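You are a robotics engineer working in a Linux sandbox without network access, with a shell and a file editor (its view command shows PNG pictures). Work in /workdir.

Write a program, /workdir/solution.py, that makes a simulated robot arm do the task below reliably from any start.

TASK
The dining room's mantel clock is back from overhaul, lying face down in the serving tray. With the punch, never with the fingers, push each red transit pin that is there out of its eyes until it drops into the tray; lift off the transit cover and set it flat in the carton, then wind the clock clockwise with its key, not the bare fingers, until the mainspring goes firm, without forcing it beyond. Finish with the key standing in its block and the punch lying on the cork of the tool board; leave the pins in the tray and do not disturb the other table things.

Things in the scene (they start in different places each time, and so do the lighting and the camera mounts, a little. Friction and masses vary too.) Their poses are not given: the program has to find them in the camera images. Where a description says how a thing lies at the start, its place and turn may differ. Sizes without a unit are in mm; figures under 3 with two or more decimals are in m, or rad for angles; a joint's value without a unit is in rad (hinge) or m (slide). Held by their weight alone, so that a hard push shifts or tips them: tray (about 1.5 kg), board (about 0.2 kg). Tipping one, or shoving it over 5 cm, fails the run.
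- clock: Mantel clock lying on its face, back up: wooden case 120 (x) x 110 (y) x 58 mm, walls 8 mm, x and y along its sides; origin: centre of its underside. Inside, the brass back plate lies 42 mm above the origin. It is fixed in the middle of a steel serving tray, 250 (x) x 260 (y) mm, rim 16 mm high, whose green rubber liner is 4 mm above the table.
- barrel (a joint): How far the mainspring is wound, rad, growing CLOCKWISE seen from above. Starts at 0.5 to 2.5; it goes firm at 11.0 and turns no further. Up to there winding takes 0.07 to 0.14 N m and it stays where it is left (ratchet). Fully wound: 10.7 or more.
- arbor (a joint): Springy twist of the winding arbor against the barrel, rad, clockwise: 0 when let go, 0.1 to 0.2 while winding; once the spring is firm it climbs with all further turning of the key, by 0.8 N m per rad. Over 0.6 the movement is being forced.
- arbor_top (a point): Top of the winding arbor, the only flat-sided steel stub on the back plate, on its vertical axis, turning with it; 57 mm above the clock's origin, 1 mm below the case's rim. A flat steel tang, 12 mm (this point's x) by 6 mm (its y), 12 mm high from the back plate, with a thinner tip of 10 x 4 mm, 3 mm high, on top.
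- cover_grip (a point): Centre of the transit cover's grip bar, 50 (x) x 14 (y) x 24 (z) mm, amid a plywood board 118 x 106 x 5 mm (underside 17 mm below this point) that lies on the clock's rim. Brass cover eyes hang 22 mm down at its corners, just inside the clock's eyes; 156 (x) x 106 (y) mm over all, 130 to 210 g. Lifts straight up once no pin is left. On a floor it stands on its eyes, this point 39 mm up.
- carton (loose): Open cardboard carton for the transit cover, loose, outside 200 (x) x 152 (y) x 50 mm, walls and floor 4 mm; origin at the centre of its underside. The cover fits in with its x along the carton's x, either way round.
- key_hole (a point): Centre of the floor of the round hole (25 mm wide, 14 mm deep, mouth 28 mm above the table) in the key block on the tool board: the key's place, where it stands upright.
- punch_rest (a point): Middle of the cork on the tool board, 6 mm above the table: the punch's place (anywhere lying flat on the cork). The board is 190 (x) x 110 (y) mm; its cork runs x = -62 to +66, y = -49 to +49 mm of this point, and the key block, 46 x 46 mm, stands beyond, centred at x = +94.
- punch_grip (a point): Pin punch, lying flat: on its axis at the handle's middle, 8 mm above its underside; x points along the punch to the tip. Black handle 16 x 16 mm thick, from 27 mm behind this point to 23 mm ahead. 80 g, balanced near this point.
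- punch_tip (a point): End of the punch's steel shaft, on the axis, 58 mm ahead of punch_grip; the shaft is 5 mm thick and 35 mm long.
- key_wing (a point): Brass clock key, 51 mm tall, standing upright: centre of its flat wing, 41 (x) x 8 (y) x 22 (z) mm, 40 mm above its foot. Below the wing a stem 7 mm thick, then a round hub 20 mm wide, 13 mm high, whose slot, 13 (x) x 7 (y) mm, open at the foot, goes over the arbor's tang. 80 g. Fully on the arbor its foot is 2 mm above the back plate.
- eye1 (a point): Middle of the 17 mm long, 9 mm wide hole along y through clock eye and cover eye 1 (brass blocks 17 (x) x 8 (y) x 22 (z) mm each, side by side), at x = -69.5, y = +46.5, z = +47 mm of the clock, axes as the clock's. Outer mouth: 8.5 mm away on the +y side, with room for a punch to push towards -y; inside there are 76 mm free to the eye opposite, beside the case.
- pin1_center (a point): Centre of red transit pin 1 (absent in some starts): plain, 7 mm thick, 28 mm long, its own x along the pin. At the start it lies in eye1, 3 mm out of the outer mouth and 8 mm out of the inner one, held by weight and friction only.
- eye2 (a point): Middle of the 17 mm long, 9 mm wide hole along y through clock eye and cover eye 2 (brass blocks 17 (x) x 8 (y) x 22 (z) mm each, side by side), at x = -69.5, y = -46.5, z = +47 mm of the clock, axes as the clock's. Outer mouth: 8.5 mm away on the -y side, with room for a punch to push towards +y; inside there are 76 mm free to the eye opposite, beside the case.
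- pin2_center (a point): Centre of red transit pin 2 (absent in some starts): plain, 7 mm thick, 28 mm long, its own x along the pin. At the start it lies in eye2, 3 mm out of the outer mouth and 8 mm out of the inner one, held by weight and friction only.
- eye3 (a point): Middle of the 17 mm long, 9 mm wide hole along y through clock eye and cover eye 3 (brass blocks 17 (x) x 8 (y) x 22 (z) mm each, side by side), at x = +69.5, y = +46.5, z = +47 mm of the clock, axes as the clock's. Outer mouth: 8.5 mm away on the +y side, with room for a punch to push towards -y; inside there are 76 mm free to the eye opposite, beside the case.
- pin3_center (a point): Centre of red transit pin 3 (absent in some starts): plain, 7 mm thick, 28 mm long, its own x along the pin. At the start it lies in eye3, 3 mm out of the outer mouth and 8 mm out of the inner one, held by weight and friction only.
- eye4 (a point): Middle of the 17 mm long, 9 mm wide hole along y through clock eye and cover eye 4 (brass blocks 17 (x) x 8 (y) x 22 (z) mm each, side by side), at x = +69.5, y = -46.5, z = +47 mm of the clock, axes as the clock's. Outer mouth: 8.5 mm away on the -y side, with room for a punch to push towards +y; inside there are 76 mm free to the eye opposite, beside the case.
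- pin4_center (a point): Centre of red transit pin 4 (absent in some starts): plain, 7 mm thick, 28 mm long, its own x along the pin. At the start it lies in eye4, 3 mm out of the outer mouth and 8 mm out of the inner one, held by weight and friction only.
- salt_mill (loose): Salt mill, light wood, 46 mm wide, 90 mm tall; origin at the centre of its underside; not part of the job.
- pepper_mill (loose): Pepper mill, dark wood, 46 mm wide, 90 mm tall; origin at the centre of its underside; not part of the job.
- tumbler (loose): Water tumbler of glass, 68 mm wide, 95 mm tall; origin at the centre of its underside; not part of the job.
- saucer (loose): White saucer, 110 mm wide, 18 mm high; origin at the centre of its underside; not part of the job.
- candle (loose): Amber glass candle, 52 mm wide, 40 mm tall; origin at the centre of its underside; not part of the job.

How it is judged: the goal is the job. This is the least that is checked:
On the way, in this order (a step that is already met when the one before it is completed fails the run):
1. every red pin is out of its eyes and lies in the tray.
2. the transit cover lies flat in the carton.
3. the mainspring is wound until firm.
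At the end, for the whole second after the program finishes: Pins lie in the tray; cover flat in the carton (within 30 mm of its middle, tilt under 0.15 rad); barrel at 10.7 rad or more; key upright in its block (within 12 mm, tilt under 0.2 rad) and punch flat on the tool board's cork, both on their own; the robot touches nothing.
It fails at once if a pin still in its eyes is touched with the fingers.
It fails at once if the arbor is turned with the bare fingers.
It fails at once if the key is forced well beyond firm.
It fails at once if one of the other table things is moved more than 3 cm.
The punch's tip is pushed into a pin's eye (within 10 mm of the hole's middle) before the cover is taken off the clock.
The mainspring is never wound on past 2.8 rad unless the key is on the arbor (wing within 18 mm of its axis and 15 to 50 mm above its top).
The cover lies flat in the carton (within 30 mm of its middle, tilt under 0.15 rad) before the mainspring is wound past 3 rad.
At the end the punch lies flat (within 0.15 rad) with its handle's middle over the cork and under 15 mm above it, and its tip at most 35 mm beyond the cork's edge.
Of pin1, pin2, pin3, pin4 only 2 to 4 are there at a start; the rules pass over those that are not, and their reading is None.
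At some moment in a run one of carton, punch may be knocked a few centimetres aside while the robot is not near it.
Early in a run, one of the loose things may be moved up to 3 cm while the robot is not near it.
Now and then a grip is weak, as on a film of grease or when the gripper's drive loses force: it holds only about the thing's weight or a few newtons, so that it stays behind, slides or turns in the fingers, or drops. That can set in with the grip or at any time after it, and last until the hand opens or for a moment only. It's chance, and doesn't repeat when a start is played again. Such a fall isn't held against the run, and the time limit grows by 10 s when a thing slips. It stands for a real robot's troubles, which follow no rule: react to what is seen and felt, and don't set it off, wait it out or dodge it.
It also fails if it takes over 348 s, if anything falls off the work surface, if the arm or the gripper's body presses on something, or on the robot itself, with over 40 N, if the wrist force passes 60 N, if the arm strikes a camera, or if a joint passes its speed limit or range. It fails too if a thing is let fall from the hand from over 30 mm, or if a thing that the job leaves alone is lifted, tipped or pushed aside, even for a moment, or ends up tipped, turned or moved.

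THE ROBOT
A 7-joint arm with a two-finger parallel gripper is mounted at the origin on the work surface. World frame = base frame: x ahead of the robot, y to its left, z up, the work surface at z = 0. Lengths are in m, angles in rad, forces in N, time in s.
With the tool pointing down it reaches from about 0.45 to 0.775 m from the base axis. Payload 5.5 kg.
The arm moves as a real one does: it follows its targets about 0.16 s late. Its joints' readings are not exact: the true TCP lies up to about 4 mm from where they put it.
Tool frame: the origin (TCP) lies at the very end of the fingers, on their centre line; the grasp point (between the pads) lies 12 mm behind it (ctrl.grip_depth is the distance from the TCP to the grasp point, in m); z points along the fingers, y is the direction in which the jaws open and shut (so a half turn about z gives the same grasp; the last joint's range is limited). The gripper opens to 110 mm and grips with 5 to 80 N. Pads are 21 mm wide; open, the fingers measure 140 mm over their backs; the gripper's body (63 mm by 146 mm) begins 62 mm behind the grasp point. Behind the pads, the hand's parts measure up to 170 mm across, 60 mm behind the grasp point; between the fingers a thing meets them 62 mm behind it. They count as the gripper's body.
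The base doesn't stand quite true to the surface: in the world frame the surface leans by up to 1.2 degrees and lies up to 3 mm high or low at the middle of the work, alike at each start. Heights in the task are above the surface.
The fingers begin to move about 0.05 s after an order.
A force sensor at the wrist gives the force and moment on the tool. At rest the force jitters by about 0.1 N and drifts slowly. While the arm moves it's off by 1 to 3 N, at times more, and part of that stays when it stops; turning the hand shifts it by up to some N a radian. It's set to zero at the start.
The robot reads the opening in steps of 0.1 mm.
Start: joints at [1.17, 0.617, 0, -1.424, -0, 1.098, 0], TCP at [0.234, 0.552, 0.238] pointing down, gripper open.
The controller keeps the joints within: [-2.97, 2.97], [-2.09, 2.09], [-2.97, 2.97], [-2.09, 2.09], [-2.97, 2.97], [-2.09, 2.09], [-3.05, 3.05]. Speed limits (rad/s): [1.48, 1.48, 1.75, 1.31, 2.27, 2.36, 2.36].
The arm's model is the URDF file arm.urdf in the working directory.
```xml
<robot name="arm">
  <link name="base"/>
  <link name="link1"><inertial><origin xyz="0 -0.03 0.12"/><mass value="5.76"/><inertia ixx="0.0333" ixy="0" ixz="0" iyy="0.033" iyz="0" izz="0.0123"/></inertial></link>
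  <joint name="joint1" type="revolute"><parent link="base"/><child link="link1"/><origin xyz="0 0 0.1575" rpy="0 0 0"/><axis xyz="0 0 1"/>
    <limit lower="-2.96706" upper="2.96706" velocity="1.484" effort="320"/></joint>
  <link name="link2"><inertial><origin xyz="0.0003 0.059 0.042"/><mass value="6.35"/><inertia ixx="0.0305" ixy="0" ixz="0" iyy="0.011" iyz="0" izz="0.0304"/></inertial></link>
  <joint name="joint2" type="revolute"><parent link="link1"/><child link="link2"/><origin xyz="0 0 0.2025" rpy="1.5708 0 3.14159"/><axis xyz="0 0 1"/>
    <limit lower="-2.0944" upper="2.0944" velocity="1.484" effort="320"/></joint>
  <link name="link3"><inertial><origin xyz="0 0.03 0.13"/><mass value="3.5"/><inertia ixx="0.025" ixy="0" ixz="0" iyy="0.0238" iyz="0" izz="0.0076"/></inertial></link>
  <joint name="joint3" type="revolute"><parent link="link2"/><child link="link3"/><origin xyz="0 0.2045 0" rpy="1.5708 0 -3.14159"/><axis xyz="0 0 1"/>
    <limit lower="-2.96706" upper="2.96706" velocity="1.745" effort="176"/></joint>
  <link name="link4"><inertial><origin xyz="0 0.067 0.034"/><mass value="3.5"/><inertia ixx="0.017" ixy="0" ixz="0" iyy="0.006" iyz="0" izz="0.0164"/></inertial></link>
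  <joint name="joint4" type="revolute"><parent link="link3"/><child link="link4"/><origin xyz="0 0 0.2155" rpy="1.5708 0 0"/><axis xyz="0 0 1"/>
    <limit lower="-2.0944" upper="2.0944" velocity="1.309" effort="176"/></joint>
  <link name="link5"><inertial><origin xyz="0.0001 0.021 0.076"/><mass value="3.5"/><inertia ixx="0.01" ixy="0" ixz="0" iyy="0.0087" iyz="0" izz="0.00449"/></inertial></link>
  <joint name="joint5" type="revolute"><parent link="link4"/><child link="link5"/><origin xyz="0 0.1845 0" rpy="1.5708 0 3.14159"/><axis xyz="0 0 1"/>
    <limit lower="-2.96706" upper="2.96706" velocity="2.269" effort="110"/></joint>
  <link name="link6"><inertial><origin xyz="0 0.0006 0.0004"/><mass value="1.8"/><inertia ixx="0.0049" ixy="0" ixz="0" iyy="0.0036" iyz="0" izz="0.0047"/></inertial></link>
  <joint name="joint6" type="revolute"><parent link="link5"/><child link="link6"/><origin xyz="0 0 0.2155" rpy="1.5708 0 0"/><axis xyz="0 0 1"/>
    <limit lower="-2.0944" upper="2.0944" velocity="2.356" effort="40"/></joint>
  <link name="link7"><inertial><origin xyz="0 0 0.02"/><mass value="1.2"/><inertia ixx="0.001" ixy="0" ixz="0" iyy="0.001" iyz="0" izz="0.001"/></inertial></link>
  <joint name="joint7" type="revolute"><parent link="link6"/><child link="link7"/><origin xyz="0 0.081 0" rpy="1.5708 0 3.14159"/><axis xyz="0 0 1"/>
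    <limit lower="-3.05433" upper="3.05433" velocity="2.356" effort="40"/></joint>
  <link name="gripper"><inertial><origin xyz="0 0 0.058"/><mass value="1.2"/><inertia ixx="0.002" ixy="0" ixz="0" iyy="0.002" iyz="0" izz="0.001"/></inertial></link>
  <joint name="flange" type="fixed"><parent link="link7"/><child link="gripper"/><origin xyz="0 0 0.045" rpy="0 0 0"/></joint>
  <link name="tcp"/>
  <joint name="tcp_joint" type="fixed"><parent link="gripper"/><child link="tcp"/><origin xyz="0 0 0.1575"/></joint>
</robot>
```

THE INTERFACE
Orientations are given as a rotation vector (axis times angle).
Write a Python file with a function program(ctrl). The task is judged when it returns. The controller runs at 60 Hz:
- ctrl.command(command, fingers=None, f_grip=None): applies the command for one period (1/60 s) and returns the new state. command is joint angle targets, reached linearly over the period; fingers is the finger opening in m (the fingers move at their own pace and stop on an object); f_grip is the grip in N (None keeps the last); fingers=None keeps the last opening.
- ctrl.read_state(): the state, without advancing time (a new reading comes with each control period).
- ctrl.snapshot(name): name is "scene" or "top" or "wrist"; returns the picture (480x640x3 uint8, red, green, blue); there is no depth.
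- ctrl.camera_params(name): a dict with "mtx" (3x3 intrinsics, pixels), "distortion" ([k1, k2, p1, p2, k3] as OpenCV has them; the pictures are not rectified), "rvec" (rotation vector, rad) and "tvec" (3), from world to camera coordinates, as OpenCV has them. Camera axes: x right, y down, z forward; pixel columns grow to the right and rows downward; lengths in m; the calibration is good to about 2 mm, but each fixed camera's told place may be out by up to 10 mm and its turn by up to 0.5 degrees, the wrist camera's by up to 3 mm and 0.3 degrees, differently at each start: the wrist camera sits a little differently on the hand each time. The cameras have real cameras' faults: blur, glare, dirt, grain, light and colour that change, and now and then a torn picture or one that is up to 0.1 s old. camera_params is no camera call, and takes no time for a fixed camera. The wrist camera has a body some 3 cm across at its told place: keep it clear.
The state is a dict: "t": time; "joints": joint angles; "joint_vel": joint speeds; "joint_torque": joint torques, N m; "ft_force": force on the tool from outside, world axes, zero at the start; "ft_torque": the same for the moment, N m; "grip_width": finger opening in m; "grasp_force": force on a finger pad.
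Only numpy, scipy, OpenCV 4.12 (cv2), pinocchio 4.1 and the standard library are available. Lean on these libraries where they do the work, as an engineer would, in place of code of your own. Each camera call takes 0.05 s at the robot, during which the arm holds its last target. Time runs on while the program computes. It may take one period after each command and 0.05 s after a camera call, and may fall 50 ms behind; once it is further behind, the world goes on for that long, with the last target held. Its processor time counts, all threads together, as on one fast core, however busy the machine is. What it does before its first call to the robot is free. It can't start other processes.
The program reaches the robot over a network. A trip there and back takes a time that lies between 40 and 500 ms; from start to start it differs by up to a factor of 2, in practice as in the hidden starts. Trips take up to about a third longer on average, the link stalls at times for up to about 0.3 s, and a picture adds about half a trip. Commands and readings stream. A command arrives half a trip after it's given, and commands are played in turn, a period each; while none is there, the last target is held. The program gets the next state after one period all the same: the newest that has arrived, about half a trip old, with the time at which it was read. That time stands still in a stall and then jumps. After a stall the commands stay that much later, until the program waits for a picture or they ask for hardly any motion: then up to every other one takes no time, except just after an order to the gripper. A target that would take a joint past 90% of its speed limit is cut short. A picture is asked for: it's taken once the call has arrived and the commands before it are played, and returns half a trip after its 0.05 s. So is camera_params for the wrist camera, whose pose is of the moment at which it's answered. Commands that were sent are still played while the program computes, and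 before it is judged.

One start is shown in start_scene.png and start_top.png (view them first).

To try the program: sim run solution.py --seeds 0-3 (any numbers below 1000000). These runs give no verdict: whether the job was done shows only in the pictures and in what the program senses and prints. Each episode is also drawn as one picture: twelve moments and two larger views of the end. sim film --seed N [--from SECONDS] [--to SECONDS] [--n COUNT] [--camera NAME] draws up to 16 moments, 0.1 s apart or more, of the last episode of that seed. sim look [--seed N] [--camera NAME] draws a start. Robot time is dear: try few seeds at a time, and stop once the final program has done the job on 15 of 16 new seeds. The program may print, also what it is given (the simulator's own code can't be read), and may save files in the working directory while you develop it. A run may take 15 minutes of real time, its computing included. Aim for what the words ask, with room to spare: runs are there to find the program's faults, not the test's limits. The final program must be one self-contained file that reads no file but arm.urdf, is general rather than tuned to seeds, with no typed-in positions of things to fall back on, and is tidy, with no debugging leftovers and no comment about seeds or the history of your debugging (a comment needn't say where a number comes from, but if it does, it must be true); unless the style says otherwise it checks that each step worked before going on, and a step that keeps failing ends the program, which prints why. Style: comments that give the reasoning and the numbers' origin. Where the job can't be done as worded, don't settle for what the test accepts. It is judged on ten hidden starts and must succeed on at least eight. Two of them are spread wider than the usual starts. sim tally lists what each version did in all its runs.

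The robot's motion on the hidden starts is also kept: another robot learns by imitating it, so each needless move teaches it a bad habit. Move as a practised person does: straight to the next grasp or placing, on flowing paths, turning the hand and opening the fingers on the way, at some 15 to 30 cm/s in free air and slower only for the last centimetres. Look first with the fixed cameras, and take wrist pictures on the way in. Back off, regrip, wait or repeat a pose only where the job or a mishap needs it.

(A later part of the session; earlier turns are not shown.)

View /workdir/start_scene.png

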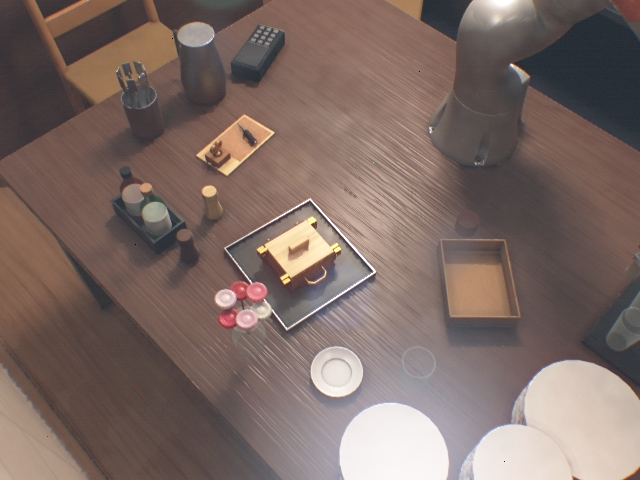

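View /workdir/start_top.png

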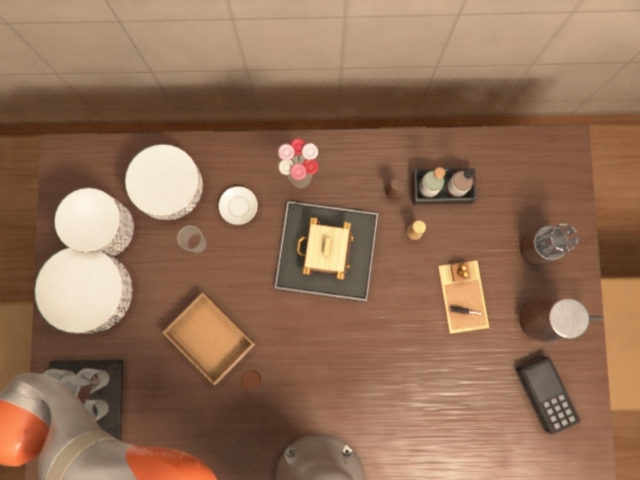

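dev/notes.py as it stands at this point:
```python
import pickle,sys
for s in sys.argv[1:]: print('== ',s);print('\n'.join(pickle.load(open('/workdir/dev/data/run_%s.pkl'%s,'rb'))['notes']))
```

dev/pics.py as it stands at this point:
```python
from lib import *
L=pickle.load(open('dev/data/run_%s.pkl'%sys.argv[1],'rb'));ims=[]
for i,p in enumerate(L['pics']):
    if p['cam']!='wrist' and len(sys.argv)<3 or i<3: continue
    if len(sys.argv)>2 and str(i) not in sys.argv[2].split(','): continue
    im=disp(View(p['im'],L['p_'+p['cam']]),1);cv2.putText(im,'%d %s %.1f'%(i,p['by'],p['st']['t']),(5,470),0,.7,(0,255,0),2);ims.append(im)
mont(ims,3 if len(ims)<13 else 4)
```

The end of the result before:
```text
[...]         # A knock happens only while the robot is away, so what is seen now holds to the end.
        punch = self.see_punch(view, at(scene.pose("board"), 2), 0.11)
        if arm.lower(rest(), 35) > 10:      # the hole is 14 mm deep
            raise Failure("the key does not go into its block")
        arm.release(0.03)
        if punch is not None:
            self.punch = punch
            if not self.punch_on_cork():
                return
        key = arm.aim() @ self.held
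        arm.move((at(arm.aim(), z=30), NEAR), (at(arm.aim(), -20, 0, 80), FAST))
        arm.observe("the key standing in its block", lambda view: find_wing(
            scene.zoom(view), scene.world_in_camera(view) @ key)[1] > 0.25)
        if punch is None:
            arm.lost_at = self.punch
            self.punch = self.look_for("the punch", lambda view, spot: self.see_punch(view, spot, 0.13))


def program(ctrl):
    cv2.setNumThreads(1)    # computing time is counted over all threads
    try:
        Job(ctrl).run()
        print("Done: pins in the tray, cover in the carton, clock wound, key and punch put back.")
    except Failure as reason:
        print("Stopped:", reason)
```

```bash
cd /workdir/dev; sed -n 280,343p src/f_job.py; python3 notes.py 18; python3 pics.py 18; cat plot.py
```

View /workdir/dev/m.png

```text
                    self.unpin(look_first=False)
                    continue
                cover = self.set_cover_down()
                if self.in_carton(cover):
                    return
            except Slipped:
                cover = self.look_for("the cover", self.see_loose_cover)
                if self.in_carton(cover):
                    return
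        raise Failure("cannot get the cover to lie flat in the carton")

    def take_cover(self, trust_pictures):
        """Grip the cover and lift it off.  Returns False, with self.pins set, if a pin still holds it."""
        arm, scene = self.arm, self.scene
        grip = arm.either_way(at(scene.pose("clock"), z=COVER_GRIP))
        arm.open(0.034)
        arm.move(*arm.arch(at(grip, -48, 0, 70), rise=45))
        view = arm.observe("the clock", lambda view: scene.see(view, "clock", COVERED_CLOCK, 0.008) and view)
        self.pins = {eye for eye in EYES if self.redness(view, eye) > 0.08 and trust_pictures}
        if self.pins:
            return False
        self.follow_carton()
        grip = arm.either_way(at(scene.pose("clock"), z=COVER_GRIP))
        if arm.lower(grip, 35) > 5:
            raise Failure("the fingers cannot get down to the cover's grip bar")
        # The cover weighs 2 N at most; a pin would lift a side of the tray, some 7 N more.
        tugged = arm.resistance(-grip[:3, 2], 6.5)
        if not arm.grasp(0.014):
            raise Failure("the cover's grip bar is not between the fingers")
        self.held = rigid(mm(0, 0, -COVER_GRIP))
        if self.carry_cover([(at(grip, z=10), 0.03), (at(grip, z=50), NEAR)],
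                            lambda: seen_from(grip, arm.hand())[2] < 10 and tugged()):
            return True
        arm.move((grip, SLOW), ease=0.2)
        arm.release(0.034)
        self.pins = set(EYES)
        return False

    def follow_carton(self):
        """The carton may have been knocked.  The top camera's error is known by now from the clock."""
        top, near = self.arm.fixed_view("top"), span(0.1, 0.004)
        found, score = match(top, top.told @ self.top_carton, CARTON_PATTERN, near, near, span(0.6, 0.06))
        if score > 0.55:
            self.top_carton = self.top_carton @ found
        clock = self.scene.pose("clock")
        error = rigid((clock - self.top_clock)[:3, 3] * (1, 1, 0))
        self.scene.place("carton", self.scene.ground(error @ self.top_carton))

    def cover_rest(self):
        """Hand pose that has the cover 1 mm above the middle of the carton's 4 mm floor."""
        return self.arm.either_way(at(self.scene.pose("carton"), z=4 + COVER_STANDING + 1))

    def carry_cover(self, lift, stuck=None):
        """Lift the cover and carry it to where the carton's far end shows beyond it."""
        arm = self.arm
        return arm.move(*arm.arch(at(self.cover_rest(), 10, 0, 140), 165, after=lift), guard=stuck)

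    def see_carton(self):
        arm, scene = self.arm, self.scene
        hulls = [box(-59, 59, -53, 53, 58, 63)] + [box(-78, 78, 38 * s, 46 * s, 36, 63) for s in (1, -1)]
        return arm.observe("the carton", lambda view: scene.see(view, "carton", CARTON, 0.05, 0.3) and view,
                           [apply(self.held, hull) for hull in hulls])

    def set_cover_down(self):
==  18
   1.1 survey  -> None
   6.8 see board 0.035 0.100 -> True
   6.8 find_wing  -> (2.199, 0.693)
         low share 0.61 of 127
   6.8 find_punch 0.080 -> (T[-3.2 -9.1  8. ] yaw 0.062, 0.544)
   6.8 see_punch 0.080 -> T[ 376.4 -276.    13.3] yaw 0.256
   6.8 punch_grip  -> T[ 376.4 -276.     8.3] yaw 0.256
   8.7 lower 65 -> 0.000
   9.1 grasp 0.016 -> True
   9.1 take_punch  -> None
  12.1 measure_slide 0 -> (-0.100, 0.498)
  12.1 see clock 0.035 0.100 -> True
  12.1 pin_redness (-1, 1) -> 0.161
  12.1 pin_redness (1, 1) -> 0.001
  12.1 pin_redness (-1, -1) -> 0.144
  12.1 pin_redness (1, -1) -> 0.005
  13.8 measure_slide -0.100 -> (0.100, 0.570)
  13.8 see clock 0.004 0.000 -> True
  13.8 pin_redness (-1, 1) -> 0.236
  15.5 push_pin (-1, 1) -> None
  19.6 measure_slide -0.100 -> (0.200, 0.675)
  19.6 see clock 0.004 0.000 -> True
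  19.6 pin_redness (-1, -1) -> 0.339
  21.2 push_pin (-1, -1) -> None
  21.2 push_pins True -> None
  25.6 lower 60 -> 0.000
  25.8 lay_punch  -> None
  25.8 unpin  -> None
  29.0 see clock 0.008 -> True
  29.0 pin_redness (1, 1) -> 0.004
  29.0 pin_redness (1, -1) -> 0.003
  29.0 pin_redness (-1, 1) -> -0.001
  29.0 pin_redness (-1, -1) -> -0.005
  29.0 follow_carton  -> None
  30.8 lower 35 -> 0.000
  31.1 grasp 0.014 -> True
  34.3 carry_cover  -> True
  34.3 take_cover  -> True
         low share 0.65 of 63
  34.9 see carton 0.050 0.300 -> True
  34.9 see_carton  -> .
from lib import *
L=pickle.load(open('dev/data/run_%s.pkl'%sys.argv[1],'rb'));t0,t1=map(float,sys.argv[2:4]);kin=Kinematics()
S=[s for s in L['steps'] if t0<=s[2]['t']<=t1];t=np.array([s[2]['t'] for s in S])
H=np.array([kin.hand(s[2]['joints']) for s in S]);C=np.array([kin.hand(s[0]) for s in S])
F=np.array([h[:3,:3].T@s[2]['ft_force'] for h,s in zip(H,S)]);Mo=np.array([h[:3,:3].T@s[2]['ft_torque'] for h,s in zip(H,S)])
rows=[('F hand',F),('M hand',Mo),('z mm act,cmd',np.c_[H[:,2,3],C[:,2,3]]*1e3),('xy mm',(H[:,:2,3]-H[-1,:2,3])*1e3),('j7',np.array([[s[2]['joints'][6],s[0][6]] for s in S])),('width',np.array([[s[2]['grip_width']*1e3] for s in S])),('grip N',np.array([[s[2]['grasp_force']] for s in S]))]
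ims=[]
for n,Y in rows:
    h=230 if n[0] in 'FMz' else 130;im=np.full((h,1800,3),255,'u1');lo,hi=Y.min(),Y.max()+1e-6
    for x in np.arange(np.ceil(t0),t1,1 if t1-t0<45 else 5):
        u=int((x-t0)/(t1-t0)*1700+90);cv2.line(im,(u,0),(u,h),(225,)*3);cv2.putText(im,'%d'%x,(u,h-2),0,.4,(0,0,0))
    for y in np.linspace(lo,hi,5):
        v=int(h-15-(y-lo)/(hi-lo)*(h-30));cv2.line(im,(90,v),(1800,v),(225,)*3);cv2.putText(im,'%.3f'%y,(5,v+4),0,.45,(0,0,0))
    for y,c in zip(Y.T,((255,0,0),(0,160,0),(0,0,255))): cv2.polylines(im,[np.c_[(t-t0)/(t1-t0)*1700+90,h-15-(y-lo)/(hi-lo)*(h-30)].astype(np.int32)],False,c)
    cv2.putText(im,n,(100,14),0,.55,(0,0,0));ims.append(im)
cv2.imwrite('dev/p.png',np.vstack(ims)[...,::-1])
```

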